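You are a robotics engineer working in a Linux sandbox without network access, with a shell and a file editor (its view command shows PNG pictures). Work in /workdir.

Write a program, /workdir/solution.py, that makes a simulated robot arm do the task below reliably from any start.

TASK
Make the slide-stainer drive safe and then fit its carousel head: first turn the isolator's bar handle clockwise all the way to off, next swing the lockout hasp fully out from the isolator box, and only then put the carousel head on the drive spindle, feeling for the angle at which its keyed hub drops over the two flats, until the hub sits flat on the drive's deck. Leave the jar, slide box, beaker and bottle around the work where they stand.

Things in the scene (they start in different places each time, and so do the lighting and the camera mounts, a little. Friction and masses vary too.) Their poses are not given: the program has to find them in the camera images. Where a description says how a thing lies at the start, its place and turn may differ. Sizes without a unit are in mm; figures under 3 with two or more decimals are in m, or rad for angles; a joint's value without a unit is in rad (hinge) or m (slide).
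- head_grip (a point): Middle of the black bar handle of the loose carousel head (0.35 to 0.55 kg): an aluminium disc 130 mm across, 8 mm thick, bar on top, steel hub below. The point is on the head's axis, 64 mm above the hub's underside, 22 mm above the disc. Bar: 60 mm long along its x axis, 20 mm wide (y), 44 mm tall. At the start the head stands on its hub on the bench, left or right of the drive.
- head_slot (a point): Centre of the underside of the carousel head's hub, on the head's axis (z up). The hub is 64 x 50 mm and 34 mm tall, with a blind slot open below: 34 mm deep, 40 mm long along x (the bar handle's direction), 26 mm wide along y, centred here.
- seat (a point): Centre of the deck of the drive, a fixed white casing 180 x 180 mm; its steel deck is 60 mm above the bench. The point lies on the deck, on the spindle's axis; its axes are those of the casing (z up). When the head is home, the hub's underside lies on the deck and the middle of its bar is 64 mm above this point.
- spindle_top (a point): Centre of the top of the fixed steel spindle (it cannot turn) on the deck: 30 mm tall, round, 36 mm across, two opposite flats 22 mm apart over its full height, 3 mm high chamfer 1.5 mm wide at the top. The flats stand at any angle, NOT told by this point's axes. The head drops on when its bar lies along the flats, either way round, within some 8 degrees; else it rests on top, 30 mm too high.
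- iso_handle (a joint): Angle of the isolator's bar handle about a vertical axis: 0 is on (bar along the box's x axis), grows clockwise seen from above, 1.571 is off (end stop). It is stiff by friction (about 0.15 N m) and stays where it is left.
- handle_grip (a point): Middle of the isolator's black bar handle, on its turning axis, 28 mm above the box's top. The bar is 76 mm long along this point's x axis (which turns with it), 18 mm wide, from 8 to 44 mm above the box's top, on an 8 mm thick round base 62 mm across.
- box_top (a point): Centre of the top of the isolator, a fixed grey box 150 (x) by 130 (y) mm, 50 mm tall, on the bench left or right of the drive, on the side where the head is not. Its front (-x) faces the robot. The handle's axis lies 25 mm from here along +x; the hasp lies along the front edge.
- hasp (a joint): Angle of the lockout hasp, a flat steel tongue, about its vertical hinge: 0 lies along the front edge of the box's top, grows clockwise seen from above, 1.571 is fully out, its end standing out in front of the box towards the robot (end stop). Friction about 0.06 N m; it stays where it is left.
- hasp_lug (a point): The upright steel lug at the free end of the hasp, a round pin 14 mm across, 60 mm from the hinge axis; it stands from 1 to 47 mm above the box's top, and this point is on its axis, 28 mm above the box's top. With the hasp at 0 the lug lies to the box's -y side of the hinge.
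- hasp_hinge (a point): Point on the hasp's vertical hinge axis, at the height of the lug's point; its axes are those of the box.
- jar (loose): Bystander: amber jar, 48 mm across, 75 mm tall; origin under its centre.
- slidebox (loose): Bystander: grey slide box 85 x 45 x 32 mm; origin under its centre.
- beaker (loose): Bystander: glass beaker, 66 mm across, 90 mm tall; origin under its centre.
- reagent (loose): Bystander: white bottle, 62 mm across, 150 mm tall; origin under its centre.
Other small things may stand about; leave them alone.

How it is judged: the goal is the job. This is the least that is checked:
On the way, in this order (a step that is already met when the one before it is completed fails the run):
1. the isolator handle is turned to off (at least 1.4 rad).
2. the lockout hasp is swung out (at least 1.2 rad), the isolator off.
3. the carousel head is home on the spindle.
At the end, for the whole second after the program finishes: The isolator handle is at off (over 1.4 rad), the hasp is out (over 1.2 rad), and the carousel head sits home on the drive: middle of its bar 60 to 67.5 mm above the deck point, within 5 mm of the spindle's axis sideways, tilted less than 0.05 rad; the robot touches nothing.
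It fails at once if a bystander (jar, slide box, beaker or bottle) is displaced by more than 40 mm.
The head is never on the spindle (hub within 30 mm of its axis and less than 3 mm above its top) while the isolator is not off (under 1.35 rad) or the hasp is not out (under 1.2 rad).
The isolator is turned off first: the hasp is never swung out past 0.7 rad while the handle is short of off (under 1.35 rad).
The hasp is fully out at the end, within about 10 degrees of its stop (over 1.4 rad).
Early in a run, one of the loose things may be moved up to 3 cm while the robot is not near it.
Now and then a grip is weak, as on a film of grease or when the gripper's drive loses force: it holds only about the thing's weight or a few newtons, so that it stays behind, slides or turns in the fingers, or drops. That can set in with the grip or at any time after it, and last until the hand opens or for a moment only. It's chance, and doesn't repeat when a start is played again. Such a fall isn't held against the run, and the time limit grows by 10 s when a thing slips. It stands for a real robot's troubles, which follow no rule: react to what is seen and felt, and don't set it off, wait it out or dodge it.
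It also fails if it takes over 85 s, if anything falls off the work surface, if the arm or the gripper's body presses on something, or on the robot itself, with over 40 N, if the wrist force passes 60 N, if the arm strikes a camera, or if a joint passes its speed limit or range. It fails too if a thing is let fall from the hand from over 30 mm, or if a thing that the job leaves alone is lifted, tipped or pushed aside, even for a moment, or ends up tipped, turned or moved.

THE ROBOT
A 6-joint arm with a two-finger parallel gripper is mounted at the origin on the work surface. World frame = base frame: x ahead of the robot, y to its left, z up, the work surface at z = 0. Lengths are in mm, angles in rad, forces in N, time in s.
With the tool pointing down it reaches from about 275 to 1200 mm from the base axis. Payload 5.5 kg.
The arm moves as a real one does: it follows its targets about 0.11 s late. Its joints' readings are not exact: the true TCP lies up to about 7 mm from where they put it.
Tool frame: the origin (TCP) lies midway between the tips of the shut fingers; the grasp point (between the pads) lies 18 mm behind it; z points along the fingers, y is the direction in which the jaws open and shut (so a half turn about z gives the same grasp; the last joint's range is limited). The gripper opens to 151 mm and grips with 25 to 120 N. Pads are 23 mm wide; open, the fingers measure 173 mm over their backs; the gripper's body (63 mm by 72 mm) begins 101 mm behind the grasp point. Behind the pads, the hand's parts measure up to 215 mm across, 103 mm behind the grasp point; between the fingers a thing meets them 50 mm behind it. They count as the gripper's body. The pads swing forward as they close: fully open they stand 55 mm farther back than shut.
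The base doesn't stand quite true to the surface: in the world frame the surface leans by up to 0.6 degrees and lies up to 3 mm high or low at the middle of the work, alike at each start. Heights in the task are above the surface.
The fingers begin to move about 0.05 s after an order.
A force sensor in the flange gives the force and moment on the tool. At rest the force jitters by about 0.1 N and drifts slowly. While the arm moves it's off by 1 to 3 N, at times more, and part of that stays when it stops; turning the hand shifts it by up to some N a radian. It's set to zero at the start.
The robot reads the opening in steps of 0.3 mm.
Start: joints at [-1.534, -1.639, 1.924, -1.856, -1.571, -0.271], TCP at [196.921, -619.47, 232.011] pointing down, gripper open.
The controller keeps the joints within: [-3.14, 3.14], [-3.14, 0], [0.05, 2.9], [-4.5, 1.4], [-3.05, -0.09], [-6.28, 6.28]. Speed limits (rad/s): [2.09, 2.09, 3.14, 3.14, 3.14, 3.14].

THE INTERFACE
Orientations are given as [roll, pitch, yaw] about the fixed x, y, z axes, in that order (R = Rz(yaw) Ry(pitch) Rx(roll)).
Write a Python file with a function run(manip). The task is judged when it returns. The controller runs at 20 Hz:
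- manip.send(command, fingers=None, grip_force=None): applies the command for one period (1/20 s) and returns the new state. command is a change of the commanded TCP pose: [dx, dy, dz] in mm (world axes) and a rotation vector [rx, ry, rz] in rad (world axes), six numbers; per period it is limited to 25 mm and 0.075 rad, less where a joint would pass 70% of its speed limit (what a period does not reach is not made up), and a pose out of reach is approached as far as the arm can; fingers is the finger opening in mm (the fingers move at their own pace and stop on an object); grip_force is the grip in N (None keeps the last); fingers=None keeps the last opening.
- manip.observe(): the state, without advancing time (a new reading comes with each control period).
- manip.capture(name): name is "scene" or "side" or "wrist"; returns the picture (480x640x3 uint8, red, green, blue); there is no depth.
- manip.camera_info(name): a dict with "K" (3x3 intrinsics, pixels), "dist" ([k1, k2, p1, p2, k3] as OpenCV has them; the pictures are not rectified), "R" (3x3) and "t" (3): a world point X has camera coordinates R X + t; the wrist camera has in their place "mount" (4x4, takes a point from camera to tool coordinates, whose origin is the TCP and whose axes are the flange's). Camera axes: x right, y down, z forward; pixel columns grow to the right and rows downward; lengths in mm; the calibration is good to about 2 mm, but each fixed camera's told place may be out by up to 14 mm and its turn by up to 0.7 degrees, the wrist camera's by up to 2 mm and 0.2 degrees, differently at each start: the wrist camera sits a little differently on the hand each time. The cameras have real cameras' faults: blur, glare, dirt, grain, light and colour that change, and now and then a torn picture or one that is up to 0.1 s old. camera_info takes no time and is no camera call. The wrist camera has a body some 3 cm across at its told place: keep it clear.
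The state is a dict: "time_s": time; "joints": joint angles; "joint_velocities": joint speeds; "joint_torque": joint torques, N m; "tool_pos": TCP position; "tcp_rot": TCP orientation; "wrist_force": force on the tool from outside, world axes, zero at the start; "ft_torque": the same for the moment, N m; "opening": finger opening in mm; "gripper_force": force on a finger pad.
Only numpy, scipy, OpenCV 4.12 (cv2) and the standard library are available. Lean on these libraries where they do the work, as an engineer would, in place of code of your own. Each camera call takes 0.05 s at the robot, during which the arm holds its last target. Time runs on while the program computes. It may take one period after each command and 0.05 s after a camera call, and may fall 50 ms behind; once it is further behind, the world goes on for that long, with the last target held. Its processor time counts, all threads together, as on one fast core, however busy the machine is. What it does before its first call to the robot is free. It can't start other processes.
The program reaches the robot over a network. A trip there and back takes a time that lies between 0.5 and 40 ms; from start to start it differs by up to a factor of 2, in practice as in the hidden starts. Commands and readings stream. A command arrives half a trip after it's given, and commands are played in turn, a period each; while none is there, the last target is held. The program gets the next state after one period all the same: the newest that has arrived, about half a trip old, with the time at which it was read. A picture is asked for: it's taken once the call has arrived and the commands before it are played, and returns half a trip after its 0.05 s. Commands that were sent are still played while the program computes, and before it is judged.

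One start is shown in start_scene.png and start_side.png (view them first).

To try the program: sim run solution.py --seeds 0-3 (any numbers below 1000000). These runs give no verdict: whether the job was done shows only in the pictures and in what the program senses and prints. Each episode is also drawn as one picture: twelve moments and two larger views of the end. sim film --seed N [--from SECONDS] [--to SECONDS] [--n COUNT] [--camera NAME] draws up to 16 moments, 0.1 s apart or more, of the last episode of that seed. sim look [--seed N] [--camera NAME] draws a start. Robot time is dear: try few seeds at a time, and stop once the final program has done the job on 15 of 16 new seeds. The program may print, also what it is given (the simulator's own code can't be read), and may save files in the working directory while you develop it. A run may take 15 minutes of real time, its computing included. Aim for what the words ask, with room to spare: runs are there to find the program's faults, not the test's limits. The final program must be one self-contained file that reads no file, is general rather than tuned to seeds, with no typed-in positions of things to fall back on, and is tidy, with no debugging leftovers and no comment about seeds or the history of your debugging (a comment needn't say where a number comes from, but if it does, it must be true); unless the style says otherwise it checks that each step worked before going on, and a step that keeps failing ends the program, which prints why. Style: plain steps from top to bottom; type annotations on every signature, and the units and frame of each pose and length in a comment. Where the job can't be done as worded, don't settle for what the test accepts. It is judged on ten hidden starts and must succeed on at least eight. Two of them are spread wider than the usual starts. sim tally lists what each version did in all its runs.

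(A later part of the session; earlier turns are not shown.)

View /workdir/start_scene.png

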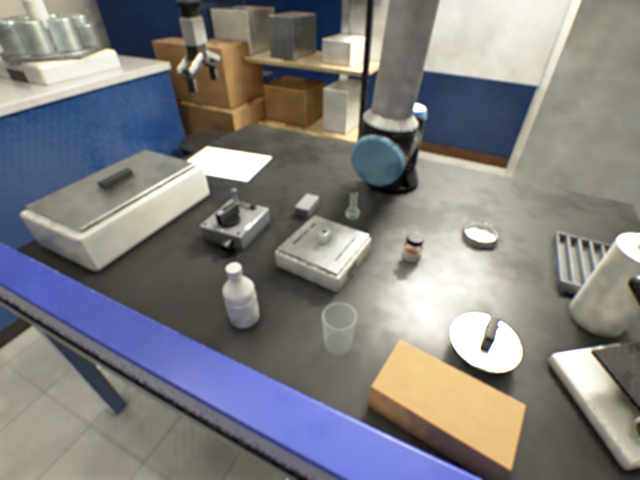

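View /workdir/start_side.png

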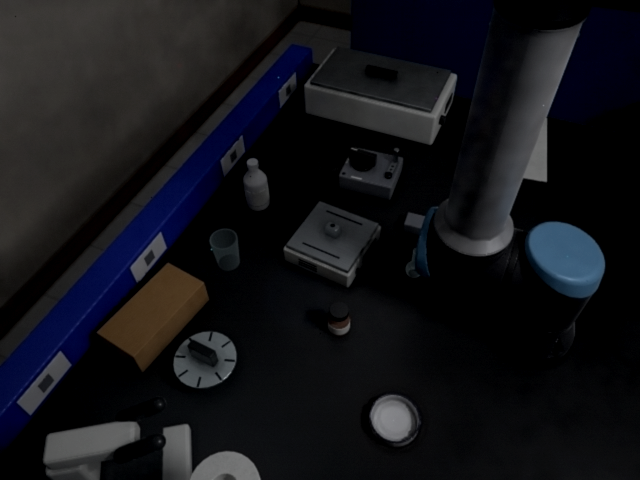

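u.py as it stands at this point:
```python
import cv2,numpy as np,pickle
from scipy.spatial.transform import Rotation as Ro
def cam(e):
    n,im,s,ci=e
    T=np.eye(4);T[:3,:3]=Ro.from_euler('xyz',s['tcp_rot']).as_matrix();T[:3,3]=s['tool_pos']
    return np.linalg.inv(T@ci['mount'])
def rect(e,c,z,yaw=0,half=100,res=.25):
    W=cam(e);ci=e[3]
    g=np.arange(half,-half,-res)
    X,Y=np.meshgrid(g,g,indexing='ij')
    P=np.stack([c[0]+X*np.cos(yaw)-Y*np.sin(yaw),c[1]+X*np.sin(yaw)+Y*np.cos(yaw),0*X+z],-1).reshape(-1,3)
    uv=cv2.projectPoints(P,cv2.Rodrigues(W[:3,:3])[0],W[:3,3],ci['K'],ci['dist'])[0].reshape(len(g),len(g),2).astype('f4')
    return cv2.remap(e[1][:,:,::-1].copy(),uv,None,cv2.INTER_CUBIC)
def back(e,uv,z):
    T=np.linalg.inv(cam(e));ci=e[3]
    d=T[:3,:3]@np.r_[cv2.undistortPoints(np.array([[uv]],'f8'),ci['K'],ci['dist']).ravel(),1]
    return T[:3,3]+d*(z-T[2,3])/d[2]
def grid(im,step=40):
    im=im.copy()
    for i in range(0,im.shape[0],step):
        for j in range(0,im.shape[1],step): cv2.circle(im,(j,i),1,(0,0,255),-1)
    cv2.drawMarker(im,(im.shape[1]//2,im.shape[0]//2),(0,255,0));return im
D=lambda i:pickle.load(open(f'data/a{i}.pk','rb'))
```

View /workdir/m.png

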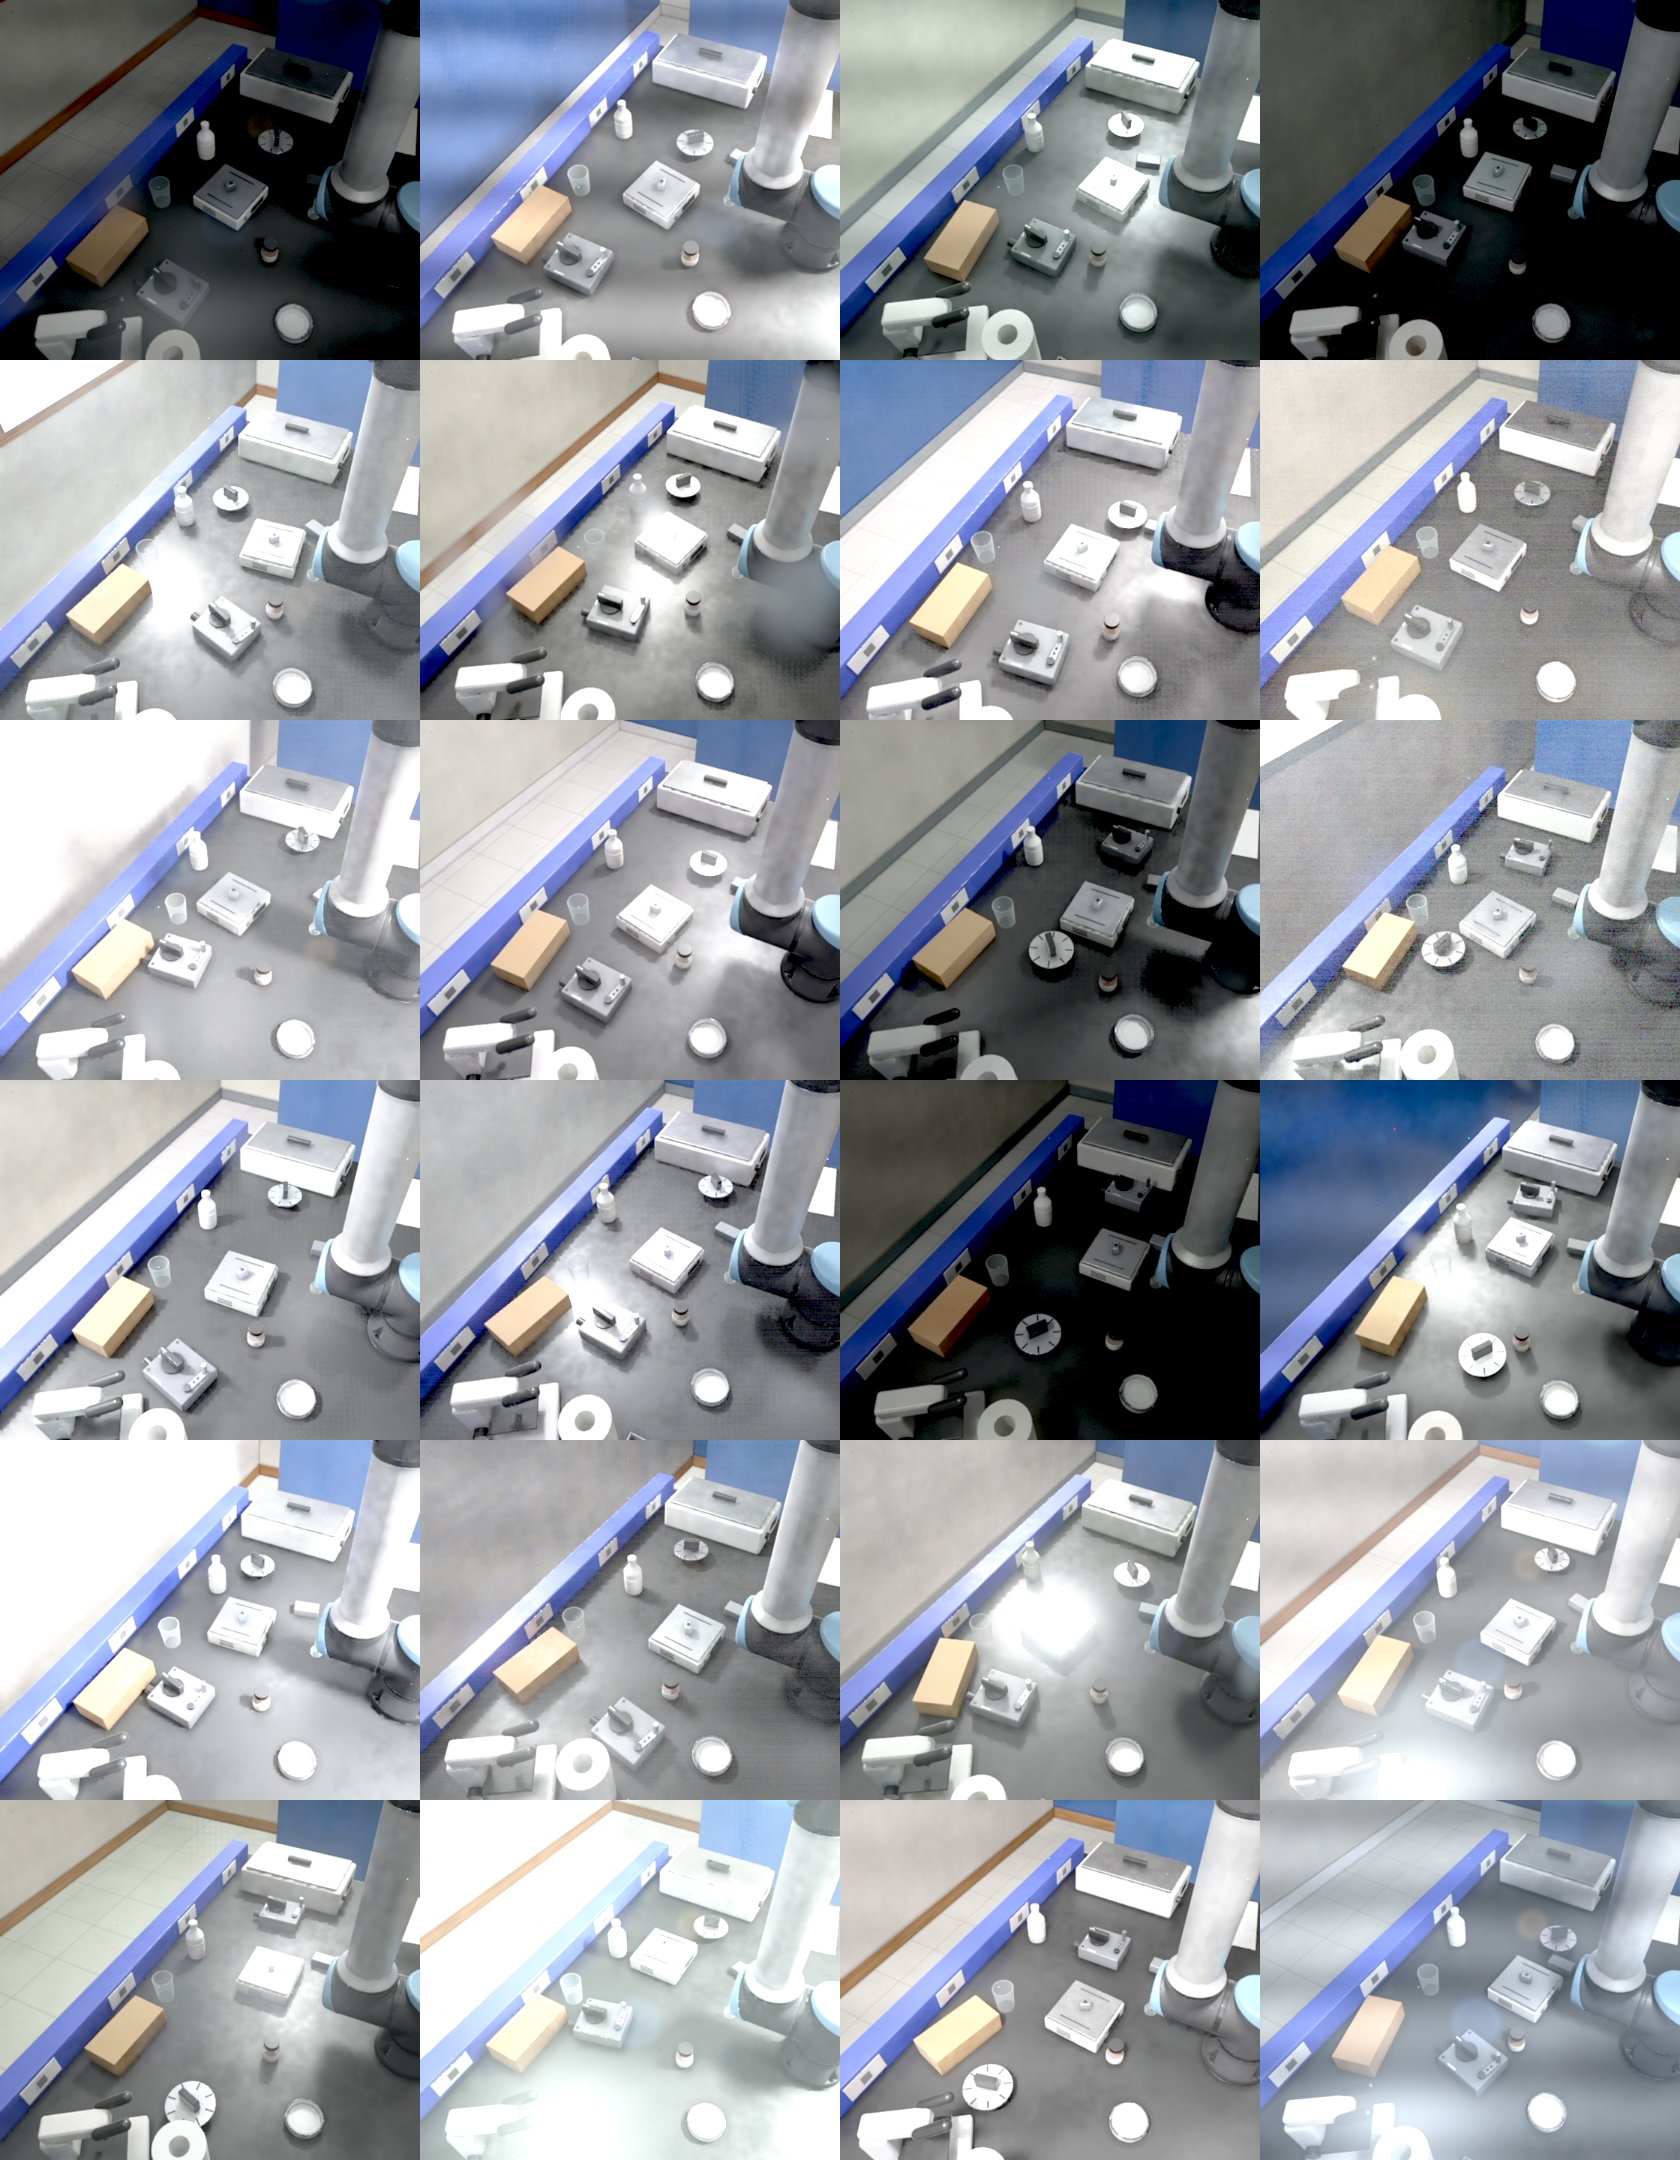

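```bash
cd /workdir; cat > part_vision.py <<'E'
"""Make the slide-stainer drive safe and fit its carousel head.

Lengths are in mm, angles in rad, forces in N, moments in N m, times in s.
A pose is [x, y, z, yaw] in the world frame (as the robot's readings have it)
unless its comment says otherwise; yaw grows anticlockwise seen from above.
The hand always points straight down, and its yaw is that of the tool's x axis.

Things are found by fitting models of their edges to wrist-camera pictures.
"""
from dataclasses import dataclass
from typing import Any, Callable, Iterator

import cv2
import numpy as np
from scipy.optimize import least_squares
from scipy.spatial.transform import Rotation

Array = np.ndarray
QUARTER = np.pi / 2

# Heights above the bench, mm.
BOX_TOP = 50.0
DECK = 60.0
# Isolator, mm, in the frame of its top's centre.
HANDLE_AXIS = np.array([25.0, 0.0])
HINGE = np.array([-57.0, 25.0])
HASP_LENGTH = 60.0
LUG_TOP = 47.0
# Drive and head, mm above the deck and above the hub's underside.
SPINDLE_TOP = 30.0
DISC_TOP = 42.0
BAR_TOP = 86.0

# Parts of the wrist picture that the hand does not cover, pixels (column, row).
CLEAR_OPEN = np.array([(4, 4), (635, 4), (635, 303), (550, 303), (520, 263), (476, 263),
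                       (476, 320), (370, 345), (300, 345), (187, 320), (187, 263),
                       (143, 263), (108, 303), (4, 303)])
CLEAR_HOLDING = np.array([(4, 4), (635, 4), (635, 235), (4, 235)])


class StepFailed(Exception):
    """A step kept failing; the message says why."""


# ---------------------------------------------------------------- edge models
# An edge model has one row per point: x, y, z (mm, the thing's frame), the
# edge's level unit normal (2), and 1 if that normal is known to point to the
# brighter side, else 0. Shade: +1 brighter inside, -1 darker inside, 0 either.

def turn(angle: float) -> Array:
    """2 x 2 matrix of an anticlockwise turn."""
    return np.array([[np.cos(angle), -np.sin(angle)], [np.sin(angle), np.cos(angle)]])


def wrap(angle: float, period: float = 2 * np.pi) -> float:
    """The angle nearest zero that equals the given one, modulo period."""
    return (angle + period / 2) % period - period / 2


def edges(points: Array, z: float, outward: Array, shade: int) -> Array:
    """Edge model of level points (mm) with the given outward normals."""
    ones = np.ones((len(points), 1))
    return np.hstack([points, z * ones, outward * (-shade or 1), abs(shade) * ones])


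def circle(x: float, y: float, z: float, radius: float, shade: int, count: int) -> Array:
    """Edge model of a level circle (mm)."""
    angles = np.linspace(0, 2 * np.pi, count, endpoint=False)
    outward = np.column_stack([np.cos(angles), np.sin(angles)])
    return edges([x, y] + radius * outward, z, outward, shade)


def rectangle(x: float, y: float, z: float, length: float, width: float, shade: int,
              spacing: float) -> Array:
    """Edge model of a level rectangle (mm), its length along x."""
    sides = []
    for normal, reach, span in (((0, 1), width, length), ((0, -1), width, length),
                                ((1, 0), length, width), ((-1, 0), length, width)):
        count = max(1, round(span / spacing))
        along = ((np.arange(count) + 0.5) / count - 0.5) * span
        outward = np.tile(normal, (count, 1))
        points = [x, y] + outward * reach / 2 + outward[:, ::-1] * along[:, None]
        sides.append(edges(points, z, outward, shade))
    return np.vstack(sides)


def placed(model: Array, pose: Array | list[float]) -> Array:
    """The model moved to a pose given in its parent's frame."""
    rotation = turn(pose[3]).T
    return np.column_stack([model[:, :2] @ rotation + pose[:2], model[:, 2] + pose[2],
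                            model[:, 3:5] @ rotation, model[:, 5]])


# Frame: the deck's centre. Two dark grooves, and the dark dot on the spindle.
DRIVE = np.vstack([rectangle(0, 60, 0, 100, 4, -1, 5), rectangle(0, -60, 0, 100, 4, -1, 5),
                   circle(0, 0, SPINDLE_TOP, 6, -1, 20)])
CASING = rectangle(0, 0, 0, 174, 174, 1, 18)
# Frame: the deck's centre, x along the flats. Outlines of the spindle's top and chamfer.
FLATS = np.vstack([rectangle(0, 0, SPINDLE_TOP, 33, 19, 0, 2.5),
                   rectangle(0, 0, SPINDLE_TOP - 3, 36, 22, 0, 2.5)])
FLATS = FLATS[(FLATS[:, 3] == 0) & (abs(FLATS[:, 0]) < 13)]
# Frame: the hub's underside. The disc's rim and its eight dark ticks.
HEAD = np.vstack([circle(0, 0, DISC_TOP, 65, 1, 48)]
                 + [placed(rectangle(52, 0, DISC_TOP, 20, 3.5, -1, 5), [0, 0, 0, angle])
                    for angle in np.pi / 8 + np.arange(8) * np.pi / 4])
HEAD_BAR = np.vstack([rectangle(0, 0, z, 60, 20, -1, 4) for z in (DISC_TOP, BAR_TOP)])
# Frame: the box's top. Its outline, two labels, two screws and the handle's base.
BOX = np.vstack([rectangle(0, 0, 0, 148, 128, 0, 12),
                 rectangle(68.5, 0, 0, 6, 20, 1, 4), rectangle(25, 57.5, 0, 30, 6, 1, 4),
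                 circle(62, 53, 1, 5, -1, 8), circle(62, -53, 1, 5, -1, 8),
                 circle(*HANDLE_AXIS, 8, 31, -1, 28)])
# Frame: the handle's axis on the box's top. The bar's top and its white pointer.
HANDLE = np.vstack([rectangle(0, 0, 44, 76, 18, 0, 7), rectangle(25, 0, 44, 21, 4, 1, 2.5)])
# Frame: the hinge on the box's top, as at hasp angle 0. Tongue, two holes, the lug's top.
HASP = np.vstack([rectangle(0, -32, 7, 18, 40, 1, 4)[2 * round(18 / 4):],
                  circle(0, -23, 7, 3.5, -1, 8), circle(0, -37, 7, 3.5, -1, 8),
                  circle(0, -HASP_LENGTH, LUG_TOP, 7, 0, 16)])


def isolator_model(handle: float, hasp: float) -> Array:
    """The whole isolator in the frame of its top, at clockwise joint angles."""
    return np.vstack([BOX, placed(HANDLE, [*HANDLE_AXIS, 0, -handle]),
                      placed(HASP, [*HINGE, 0, -hasp])])


# --------------------------------------------------------------------- vision

@dataclass
class Fit:
    """A fitted pose, followed by any joint angles, and the share of edges seen in place."""
    pose: Array
    quality: float


def gradient(image: Array, sigma: float) -> Array:
    """Brightness gradient per pixel, as two channels."""
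    smooth = cv2.GaussianBlur(image, (0, 0), sigma)
    return np.dstack([cv2.Sobel(smooth, cv2.CV_32F, 1, 0), cv2.Sobel(smooth, cv2.CV_32F, 0, 1)]) / 8


def sample(image: Array, pixels: Array) -> Array:
    """The image interpolated at an (n, m, 2) array of pixels; zero outside."""
    return cv2.remap(image, pixels.astype(np.float32), None, cv2.INTER_LINEAR)


class View:
    """An undistorted wrist picture with its projection from the world frame."""

    def __init__(self, picture: Array, state: dict, camera: dict, clear: Array) -> None:
        tool = np.eye(4)  # tool frame to world frame, mm
        tool[:3, :3] = Rotation.from_euler("xyz", state["tcp_rot"]).as_matrix()
        tool[:3, 3] = state["tool_pos"]
        self.projection = camera["K"] @ np.linalg.inv(tool @ camera["mount"])[:3]
        grey = cv2.cvtColor(picture, cv2.COLOR_RGB2GRAY).astype(np.float32)
        self.grey = cv2.undistort(grey, camera["K"], camera["dist"])
        self.clear = cv2.fillPoly(np.zeros_like(grey), [clear.astype(np.int32)], 1.0)
        self.slope = gradient(self.grey, 0.8) * self.clear[..., None]
        strength = np.linalg.norm(self.slope[::4, ::4], axis=2)[self.clear[::4, ::4] > 0]
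        self.grain = 1.0 + 1.5 * float(np.median(strength))

    def pixels(self, points: Array) -> Array:
        """Pixels of world points (mm)."""
        image = points[:, :3] @ self.projection[:, :3].T + self.projection[:, 3]
        return image[:, :2] / image[:, 2:]

    def project(self, model: Array) -> tuple[Array, Array]:
        """Pixels and unit normals in the picture of a model in the world frame."""
        at = self.pixels(model)
        along = self.pixels(model[:, :3] + model[:, [4, 3, 2]] * [-1, 1, 0]) - at
        normal = along[:, ::-1] * [-1, 1]
        return at, normal / np.linalg.norm(normal, axis=1, keepdims=True)

    def support(self, model: Array) -> float:
        """How well the picture's edges agree with a model in the world frame, 0 to 1."""
        at, normal = self.project(model)
        slope = sample(self.slope, at[:, None])[:, 0]
        agree = (slope * normal).sum(1) / np.hypot(np.linalg.norm(slope, axis=1), 2 * self.grain)
        return float(np.mean(np.where(model[:, 5] > 0, np.maximum(agree, 0), abs(agree)) ** 3))

    def best_turn(self, model: Array, origin: Array, yaws: Array) -> tuple[float, Array]:
        """The best yaw of a model about a world point (mm), and the support for every yaw."""
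        scores = np.array([self.support(placed(model, [*origin[:3], yaw])) for yaw in yaws])
        return float(yaws[scores.argmax()]), scores

    def search(self, model: Array, centre: Array, reach: tuple[float, float], yaws: Array,
               cell: float, count: int) -> list[Array]:
        """The likeliest poses of a model within reach (x, y; mm) of a world point.

        Matches edge directions in a top view, cell mm to a pixel, of the model's main level.
        """
        level = np.median(model[:, 2])
        model = model[abs(model[:, 2] - level) < 10]
        margin = int(np.linalg.norm(model[:, :2], axis=1).max() / cell) + 2
        width, height = (2 * int(r / cell) + 1 for r in reach)
        corner = centre[:2] - cell * np.array([width // 2, height // 2])
        to_world = np.array([[cell, 0, corner[0] - cell * margin], [0, cell, corner[1] - cell * margin],
                             [0, 0, centre[2] + level], [0, 0, 1]])
        top, clear = (cv2.warpPerspective(image, self.projection @ to_world,
                                          (width + 2 * margin, height + 2 * margin),
                                          flags=cv2.INTER_LINEAR | cv2.WARP_INVERSE_MAP)
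                      for image in (cv2.GaussianBlur(self.grey, (0, 0), 0.7), self.clear))
        slope = gradient(top, 0.5)
        slope *= (cv2.erode(clear, None) / np.hypot(np.linalg.norm(slope, axis=2), 2 * self.grain))[..., None]
        bins = 24
        signed = []
        for angle in np.arange(bins) * 2 * np.pi / bins:
            agree = np.maximum(slope[..., 0] * float(np.cos(angle)) + slope[..., 1] * float(np.sin(angle)), 0)
            signed.append(cv2.dilate((100 * np.square(np.square(agree))).astype(np.uint16), None))
        either = [np.maximum(signed[k], signed[k - bins // 2]) for k in range(bins)]
        scores = np.zeros((len(yaws), height, width), np.uint16)
        for score, yaw in zip(scores, yaws):
            turned = placed(model, [0, 0, 0, yaw])
            cells = np.rint(turned[:, :2] / cell).astype(int) + margin
            kinds = np.rint(np.arctan2(turned[:, 4], turned[:, 3]) * bins / (2 * np.pi)).astype(int) % bins
            for (i, j), k, known in zip(cells, kinds, turned[:, 5]):
                score += (signed if known else either)[k][j:j + height, i:i + width]
        best = cv2.blur(scores.max(0).astype(np.float32), (3, 3))
        poses = []
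        for _ in range(count):
            i, j = cv2.minMaxLoc(best)[3]
            poses.append(np.array([*(corner + cell * np.array([i, j])), centre[2],
                                   yaws[scores[:, j, i].argmax()]]))
            cv2.circle(best, (i, j), int(20 / cell), 0, -1)
        return poses

    def refine(self, shape: Callable[[Array], Array], guess: Array, height_doubt: float) -> Fit:
        """Fit shape(pose), a model in the world frame, to the nearest edges.

        height_doubt (mm) is how far the guess's height may be out.
        """
        values = np.append(guess, 0.0)  # the last is how far bright parts bloom, pixels
        quality = 0.0
        for reach in (4.0, 2.5, 2.0):
            model = shape(values[:-1])
            at, normal = self.project(model)
            steps = np.arange(-reach, reach + 0.1, 0.25)
            slope = sample(self.slope, at[:, None] + steps[:, None] * normal[:, None])
            across = np.einsum("nmk,nk->nm", slope, normal)
            across = np.where(model[:, 5:] > 0, across, abs(across))
            peak = (across * np.exp(-0.5 * (steps / reach) ** 2)).argmax(1)
            rows = np.arange(len(model))
            seen = ((across[rows, peak] > self.grain) & (abs(steps[peak]) < reach)
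                    & (across[rows, peak] > 0.85 * np.linalg.norm(slope[rows, peak], axis=1)))
            if seen.sum() < 15:
                return Fit(guess, 0.0)
            weight = np.maximum(across - 0.7 * across[rows, peak, None], 0)
            weight = (weight * (abs(steps - steps[peak, None]) <= 1.25))[seen]
            found = at[seen] + normal[seen] * (weight @ steps / weight.sum(1))[:, None]

            def misses(trial: Array) -> Array:
                """Distances from model to picture edges (pixels), then the priors."""
                gap = ((self.pixels(shape(trial[:-1])[seen]) - found) * normal[seen]).sum(1)
                return np.r_[gap - trial[-1] * model[seen, 5], trial[-1],
                             (trial[2] - guess[2]) / height_doubt]

            scale = np.r_[1, 1, 1, np.full(len(guess) - 3, 0.02), 1]
            result = least_squares(misses, values, loss="soft_l1", f_scale=0.3, x_scale=scale,
                                   ftol=1e-3, max_nfev=12)
            values = result.x
            in_sight = sample(self.clear, at[:, None]).sum()
            quality = (abs(result.fun[:-2]) < 0.9).sum() / max(in_sight, 0.4 * len(model))
        return Fit(values[:-1], float(quality))


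def best_of(fits: list[Fit]) -> Fit:
    """The fit with the most edges in place."""
    return max(fits, key=lambda fit: fit.quality)


def find_drive(view: View, centre: Array, reach: tuple[float, float], cell: float) -> Fit:
    """Pose of the deck's centre, within reach (mm) of a world point."""
    guesses = view.search(np.vstack([DRIVE, CASING]), centre, reach,
                          np.radians(np.arange(-90, 90, 4)), cell, 2)
    return best_of([view.refine(lambda pose: placed(DRIVE, pose), guess, 6) for guess in guesses])


def find_flats(view: View, deck: Array) -> tuple[float, float]:
    """World yaw of the spindle's flats, and its lead in support over any other angle."""
    yaws = np.radians(np.arange(-90, 90, 1.5))
    yaw, scores = view.best_turn(FLATS, deck, yaws)
    return yaw, float(scores.max() - scores[abs(wrap(yaws - yaw, np.pi)) > 0.35].max())


def find_isolator(view: View, centre: Array, reach: tuple[float, float], cell: float) -> Fit:
    """Pose of the box's top, then the handle's and the hasp's angles, near a world point."""
    fits = []
    angles = np.arange(-0.1, 1.7, 0.04)
    for guess in view.search(BOX, centre, reach, np.radians(np.arange(-72, 73, 4)), cell, 2):
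        box = view.refine(lambda pose: placed(BOX, pose), guess, 2).pose
        joints = [box[3] - view.best_turn(part, on_box(box, axis), box[3] - angles)[0]
                  for part, axis in ((HANDLE, HANDLE_AXIS), (HASP, HINGE))]
        fits.append(view.refine(lambda pose: placed(isolator_model(*pose[4:]), pose),
                                np.r_[box, joints], 6))
    return best_of(fits)


def find_head(view: View, centre: Array, reach: tuple[float, float], cell: float) -> Fit:
    """Pose of the hub's underside, x along the bar, within reach (mm) of a world point."""
    guesses = view.search(HEAD, centre, reach, np.radians(np.arange(0, 45, 5)), cell, 2)
    fit = best_of([view.refine(lambda pose: placed(HEAD, pose), guess, 6) for guess in guesses])
    fit.pose[3] = view.best_turn(HEAD_BAR, fit.pose, fit.pose[3] + np.arange(4) * np.pi / 4)[0]
    return fit


def on_box(box: Array, point: Array) -> Array:
    """World position (mm) of a point (x, y; mm) on the isolator's top."""
    return np.append(box[:2] + turn(box[3]) @ point, box[2])
E
cat > t1.py <<'E'
from part_vision import *
import pickle,time
np.set_printoptions(precision=2,suppress=True,linewidth=150)
def draw(im,v,m):
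    at,n=v.project(m)
    for a,b in zip(at,n): cv2.circle(im,tuple(np.rint(a*2+.5).astype(int)),1,(0,0,255),-1)
outs=[]
for i in range(4):
    d=pickle.load(open(f'data/a{i}.pk','rb'))
    V=[View(e[1],e[2],e[3],CLEAR_OPEN) for e in d[2:]]
    ims=[cv2.cvtColor(cv2.resize(v.grey,None,fx=2,fy=2).astype('u1'),8) for v in V]
    for f,z,sh in ((find_drive,60,lambda p:placed(DRIVE,p)),(find_isolator,50,lambda p:placed(isolator_model(*p[4:]),p)),(find_head,0,lambda p:np.vstack([placed(HEAD,p),placed(HEAD_BAR,p)]))):
        t=time.time();r=f(V[0],np.array([560,0,z]),(220,480),2.5);print(i,f.__name__,r,time.time()-t)
        draw(ims[0],V[0],sh(r.pose))
        for v,im in zip(V[1:],ims[1:]):
            t=time.time();q=f(v,np.r_[r.pose[:2],z],(40,40),1.5)
            print('     ',q,round(time.time()-t,2), find_flats(v,q.pose) if f is find_drive else '')
            if q.quality>.4: draw(im,v,sh(q.pose))
    cv2.imwrite(f'o{i}.png',np.vstack([np.hstack([x[:720] for x in ims[:2]]),np.hstack([x[:720] for x in ims[2:]])]))
E
OMP_NUM_THREADS=1 python3 t1.py
```

```text
0 find_drive Fit(pose=array([581.06, -22.34,  59.13,   0.19]), quality=0.9903846153846154) 0.33833909034729004
      Fit(pose=array([579.93, -22.47,  57.74,   0.19]), quality=0.9685823754789272) 0.15 (0.026179938779914945, 0.062049167144306194)
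      Fit(pose=array([580.45, -22.77,  59.16,   0.19]), quality=1.0) 0.14 (0.0, 0.10323067766567989)
      Fit(pose=array([580.23, -22.87,  56.94,   0.19]), quality=1.0) 0.14 (-1.5707963267948966, 0.0)
0 find_isolator Fit(pose=array([611.76, 224.8 ,  48.47,   0.03,   0.05,  -0.  ]), quality=0.7142857142857143) 0.4565236568450928
      Fit(pose=array([572.76, 185.8 ,  50.  ,  -1.26,  -0.1 ,  -0.1 ]), quality=0.0) 0.12 
      Fit(pose=array([611.57, 224.41,  47.54,   0.03,   0.02,   0.01]), quality=0.5323167561947669) 0.28 
      Fit(pose=array([611.49, 225.4 ,  48.03,   0.02,   0.07,  -0.01]), quality=0.7455357142857143) 0.29 
0 find_head Fit(pose=array([ 470.12, -227.84,    4.3 ,    1.07]), quality=0.9206349206349206) 0.15926027297973633
      Fit(pose=array([ 467.29, -231.6 ,   -1.2 ,    1.07]), quality=0.953125) 0.09 
      Fit(pose=array([ 467.9 , -230.35,   -1.53,    1.07]), quality=1.0) 0.09 
      Fit(pose=array([ 431.12, -266.84,    0.  ,    0.  ]), quality=0.0) 0.02 
1 find_drive Fit(pose=array([550.45, -38.87,  58.35,  -0.16]), quality=0.9711538461538461) 0.2891111373901367
      Fit(pose=array([549.43, -38.69,  56.85,  -0.15]), quality=0.9711538461538461) 0.15 (1.5446163880149817, 0.3398124955384977)
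      Fit(pose=array([549.74, -38.67,  58.29,  -0.16]), quality=1.0) 0.14 (-1.5446163880149817, 0.28137966442234313)
      Fit(pose=array([548.78, -38.12,  58.85,  -0.17]), quality=0.9761904761904762) 0.13 (-1.5707963267948966, 0.0)
1 find_isolator Fit(pose=array([ 601.85, -325.9 ,   50.58,   -0.18,    0.13,    0.03]), quality=0.7723214285714286) 0.4196338653564453
      Fit(pose=array([ 601.14, -328.03,   49.17,   -0.17,    0.11,    0.04]), quality=0.6875) 0.27 
      Fit(pose=array([ 594.47, -303.38,   49.8 ,    1.4 ,   -0.1 ,   -0.1 ]), quality=0.17857142857142855) 0.37 
      Fit(pose=array([ 562.85, -364.9 ,   50.  ,   -1.26,   -0.1 ,   -0.1 ]), quality=0.0) 0.12 
1 find_head Fit(pose=array([442.34, 229.14,   2.88,   1.59]), quality=0.8807339449541285) 0.14072823524475098
      Fit(pose=array([403.34, 190.14,   0.  ,   0.  ]), quality=0.0) 0.02 
      Fit(pose=array([439.87, 230.85,  -2.59,   1.59]), quality=0.8984375) 0.09 
      Fit(pose=array([439.  , 232.53,  -3.29,   1.59]), quality=0.9844922461230615) 0.08 
2 find_drive Fit(pose=array([518.24, 139.26,  56.69,  -0.07]), quality=0.9423076923076923) 0.2945728302001953
      Fit(pose=array([494.24, 107.76,  60.  ,  -0.1 ]), quality=0.0) 0.12 (-1.5707963267948966, 0.0)
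      Fit(pose=array([517.53, 139.25,  56.15,  -0.07]), quality=1.0) 0.12 (1.4398966328953218, 0.01783713592156211)
      Fit(pose=array([517.23, 139.42,  55.92,  -0.08]), quality=1.0) 0.13 (-1.4660765716752369, 0.1455682524606391)
2 find_isolator Fit(pose=array([ 515.61, -182.56,   45.14,   -0.13,    0.1 ,    0.1 ]), quality=0.78125) 0.4432075023651123
      Fit(pose=array([ 514.76, -183.09,   44.41,   -0.13,    0.07,    0.11]), quality=0.6711711711711712) 0.29 
      Fit(pose=array([ 514.95, -182.55,   46.12,   -0.14,    0.09,   29.17]), quality=0.5365558912386706) 0.3 
      Fit(pose=array([ 476.61, -221.56,   50.  ,   -1.26,   -0.1 ,   -0.1 ]), quality=0.0) 0.12 
2 find_head Fit(pose=array([367.75, 458.12,   7.  ,   1.84]), quality=0.8567951318458418) 0.13905858993530273
      Fit(pose=array([328.75, 419.12,   0.  ,   0.  ]), quality=0.0) 0.03 
      Fit(pose=array([328.75, 419.12,   0.  ,   0.  ]), quality=0.0) 0.03 
      Fit(pose=array([406.75, 480.62,   0.  ,   0.35]), quality=0.0) 0.03 
3 find_drive Fit(pose=array([ 598.37, -108.53,   60.28,   -0.04]), quality=0.9711538461538461) 0.19707918167114258
      Fit(pose=array([ 597.18, -109.62,   60.49,   -0.04]), quality=1.0) 0.1 (-0.5235987755982988, 0.12786441949256758)
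      Fit(pose=array([ 597.63, -109.19,   59.97,   -0.04]), quality=0.9807692307692307) 0.1 (-0.6283185307179586, 0.10365477134131176)
      Fit(pose=array([569.98, -77.56,  60.06,  -0.04]), quality=0.5048076923076923) 0.08 (-1.5707963267948966, 0.0)
3 find_isolator Fit(pose=array([ 587.67, -383.94,   48.29,    0.18,    0.07,    0.13]), quality=0.693620292083013) 0.30487823486328125
      Fit(pose=array([ 587.23, -384.8 ,   49.95,    0.18,    0.05,    0.14]), quality=0.6964285714285714) 0.22 
      Fit(pose=array([ 553.17, -352.44,   50.  ,    1.12,   -0.1 ,   -0.1 ]), quality=0.0) 0.08 
      Fit(pose=array([ 548.67, -422.94,   50.  ,   -1.26,   -0.1 ,   -0.1 ]), quality=0.0) 0.08 
3 find_head Fit(pose=array([514.69, 361.67,   4.31,   0.61]), quality=0.8984375) 0.09984397888183594
      Fit(pose=array([475.69, 322.67,   0.  ,   0.  ]), quality=0.0) 0.02 
      Fit(pose=array([512.68, 363.7 ,  -0.93,   0.62]), quality=0.29296875) 0.04 
      Fit(pose=array([513.18, 364.94,  -0.72,   0.61]), quality=0.9841269841269841) 0.06
```

View /workdir/o0.png

```bash
cd /workdir; cat > t2.py <<'E'
from part_vision import *
import part_vision as pv,pickle
np.set_printoptions(precision=2,suppress=True,linewidth=150)
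# per-feature offsets relative to the fitted box
obs=[]
for i,k,c in [(0,2,(611,225)),(0,5,(611,225)),(1,2,(601,-326)),(1,3,(601,-326)),(2,2,(515,-183)),(2,3,(515,-183)),(3,3,(587,-384)),(0,4,(611,225))]:
    e=pickle.load(open(f'data/a{i}.pk','rb'))[k]; v=View(e[1],e[2],e[3],CLEAR_OPEN)
    f=find_isolator(v,np.r_[c,50],(30,30),1.5); obs.append((v,f.pose))
tiles=[]
for v,p in obs[1:2]+obs[3:4]+obs[5:7]:
    s=.25;R=turn(p[3]);n=720
    M=np.zeros((4,3));M[:2,0]=R@[0,-s];M[:2,1]=R@[-s,0];M[:2,2]=p[:2]+R@[90,90];M[2,2]=p[2];M[3,2]=1
    H=v.projection@M
    im=cv2.cvtColor(cv2.warpPerspective(v.grey,H,(n,n),flags=cv2.INTER_CUBIC|cv2.WARP_INVERSE_MAP).clip(0,255).astype('u1'),8)
    at=v.pixels(placed(isolator_model(*p[4:]),p))
    for a in cv2.perspectiveTransform(at[None],np.linalg.inv(H))[0]: cv2.circle(im,tuple(np.rint(a).astype(int)),2,(0,0,255),-1)
    tiles.append(im)
cv2.imwrite('m.png',np.vstack([np.hstack(tiles[:2]),np.hstack(tiles[2:])]))
from u import *
# paper roll top
def ray(e,uv):
    ci=e[3];return -ci['R'].T@ci['t'],ci['R'].T@np.r_[cv2.undistortPoints(np.array([[uv]],'f8'),ci['K'],ci['dist']).ravel(),1]
d=D(0);cv2.imwrite('m2.png',np.hstack([d[0][1],d[1][1]])[:,:,::-1])
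E
python3 t2.py
```

View /workdir/m.png

View /workdir/m2.png

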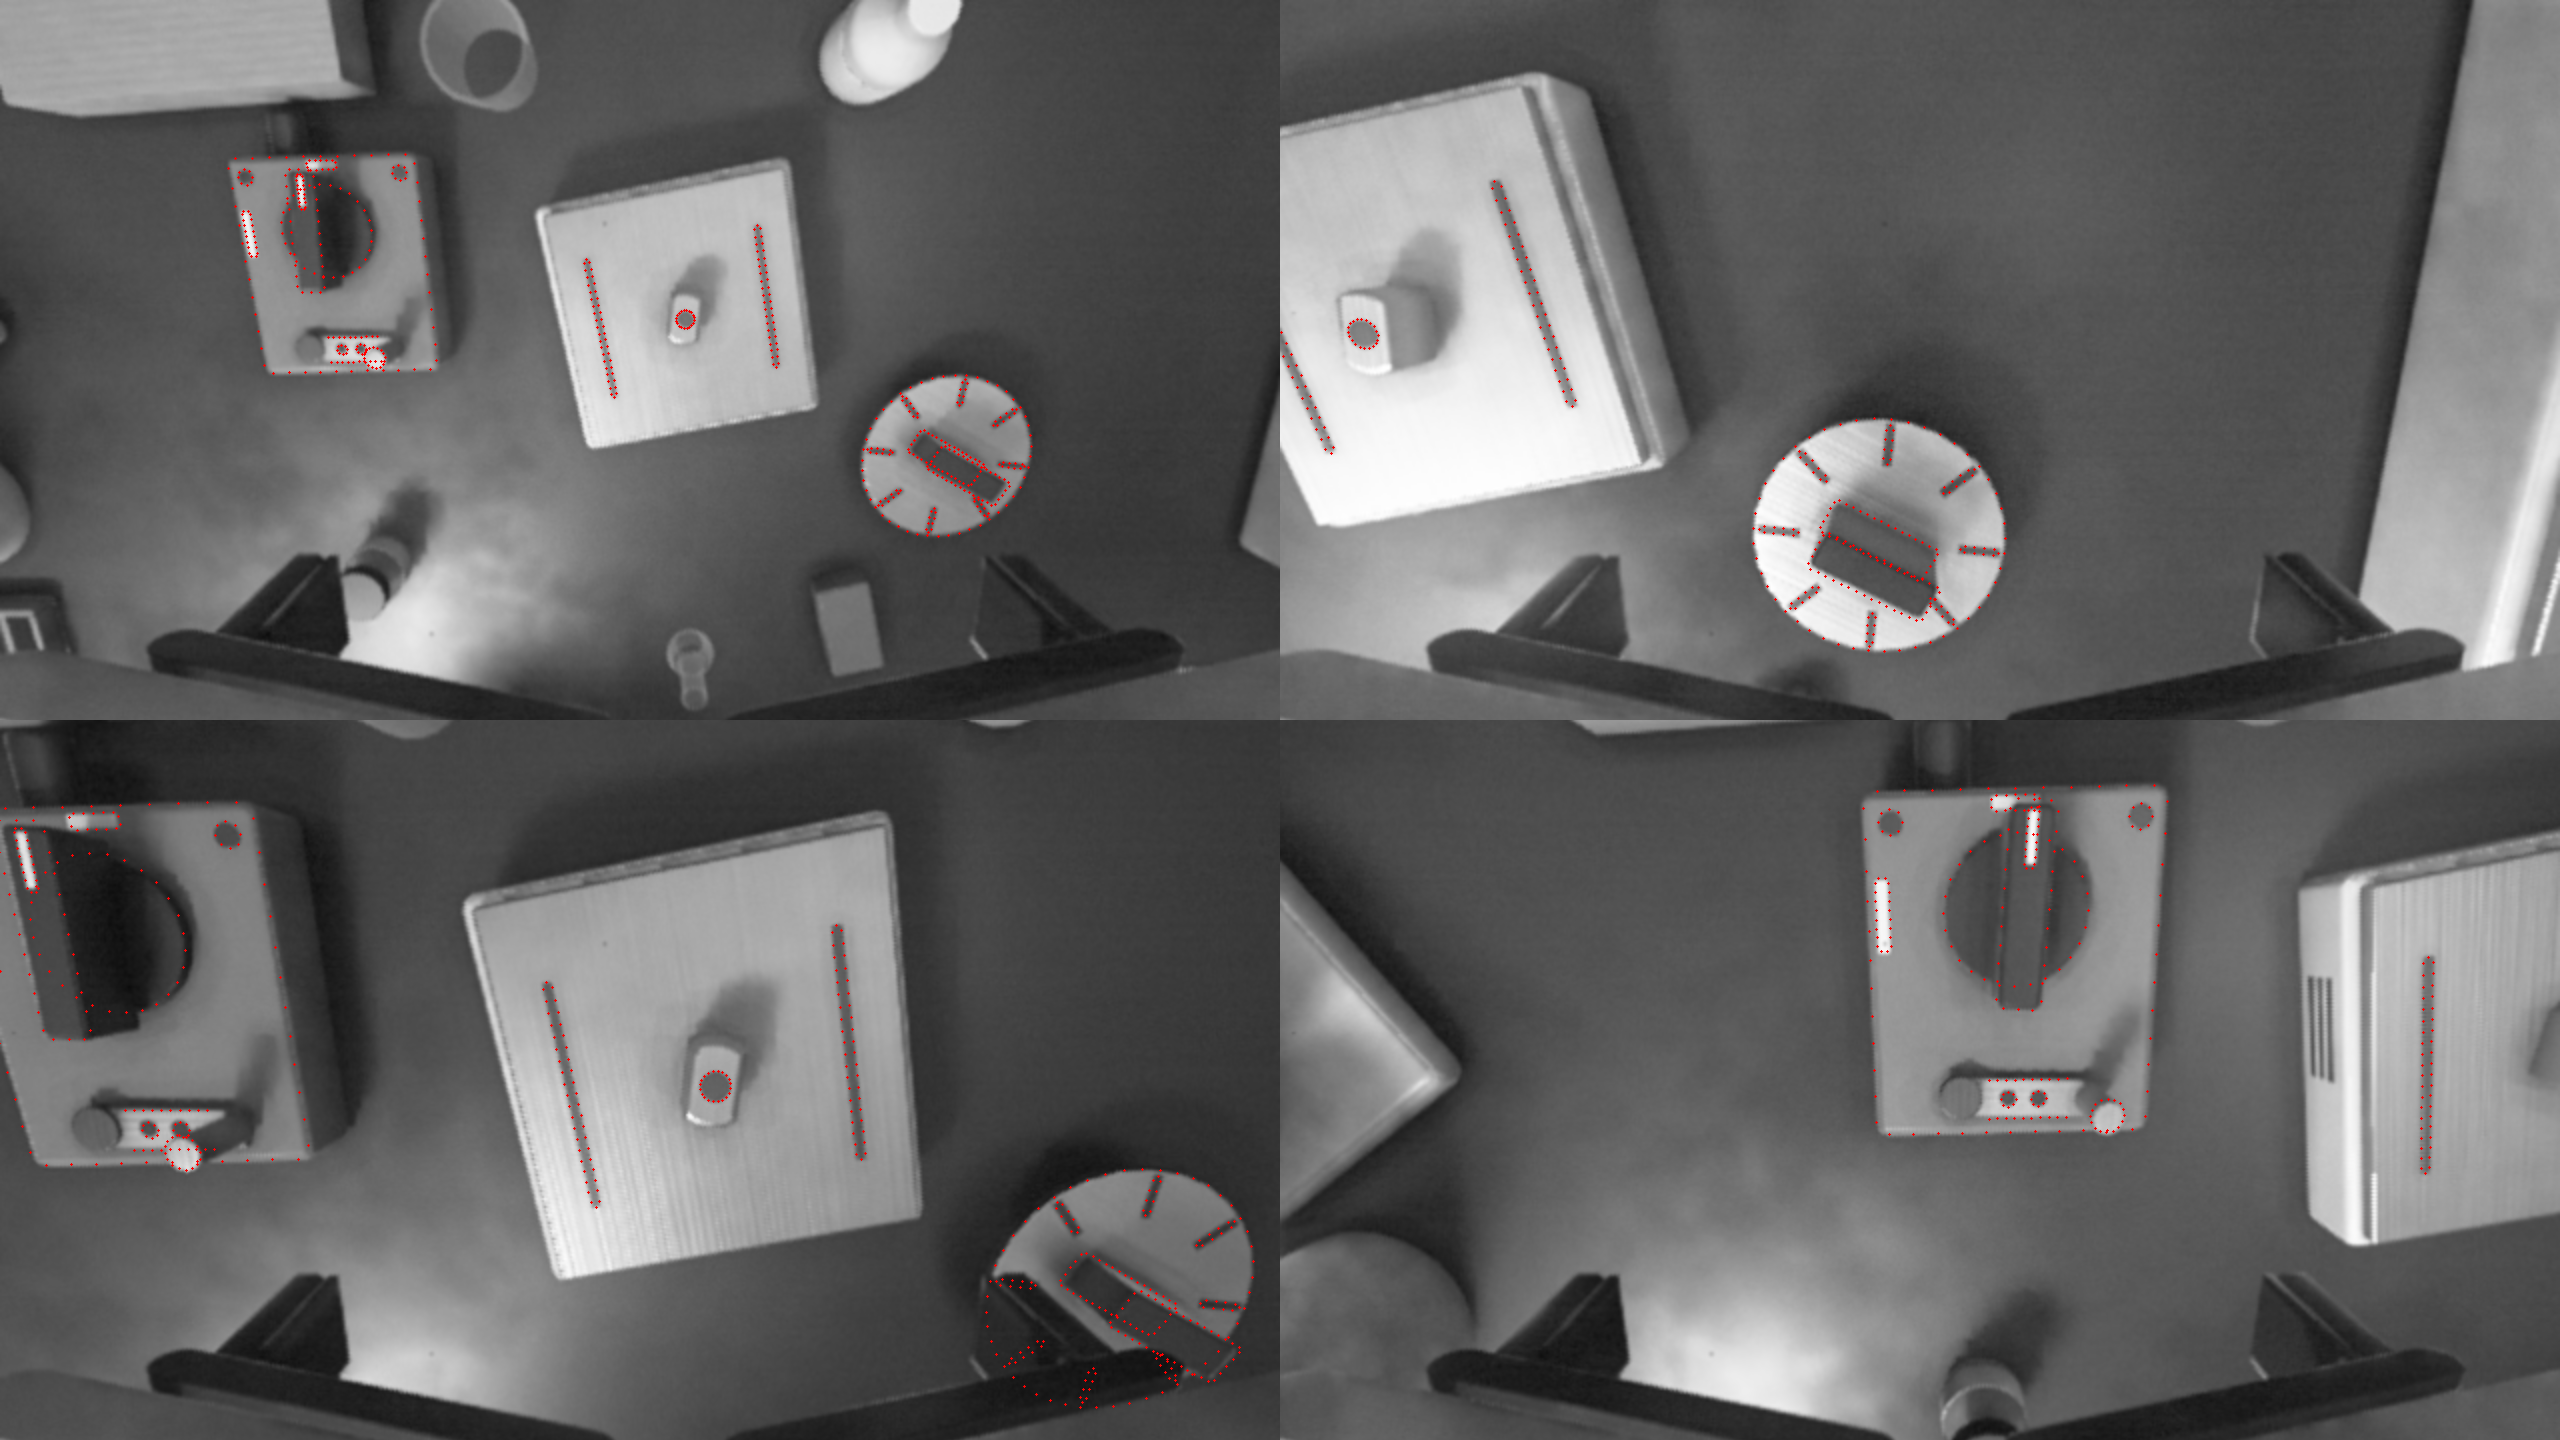

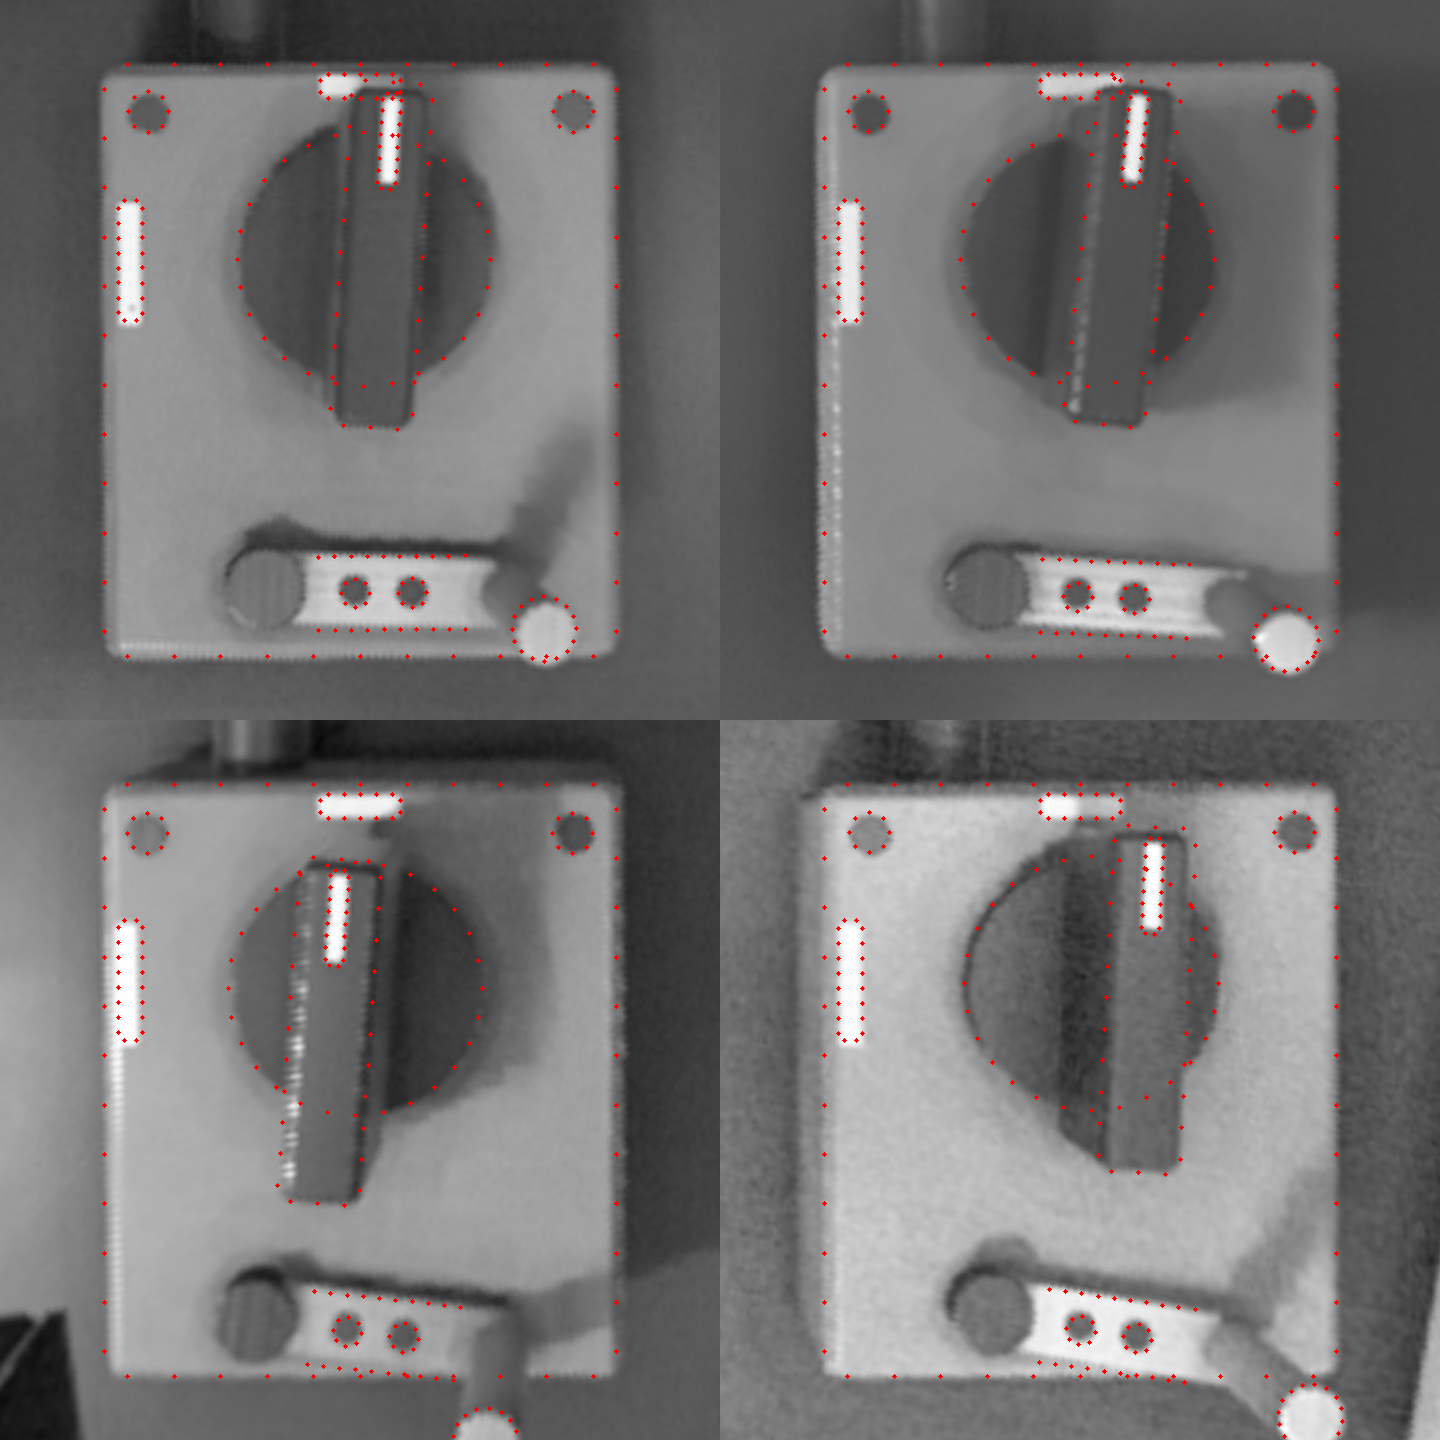

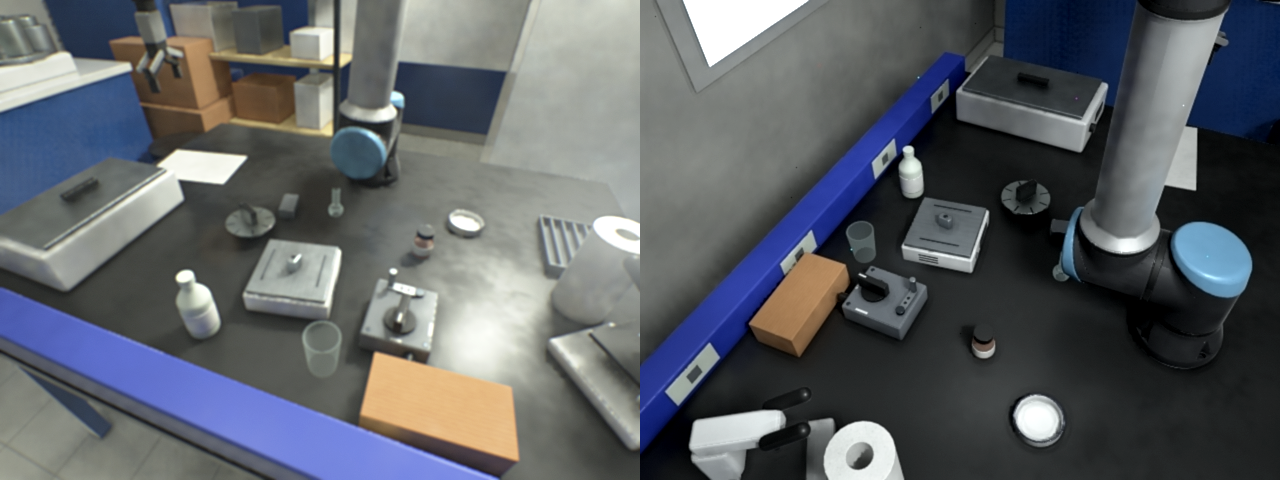

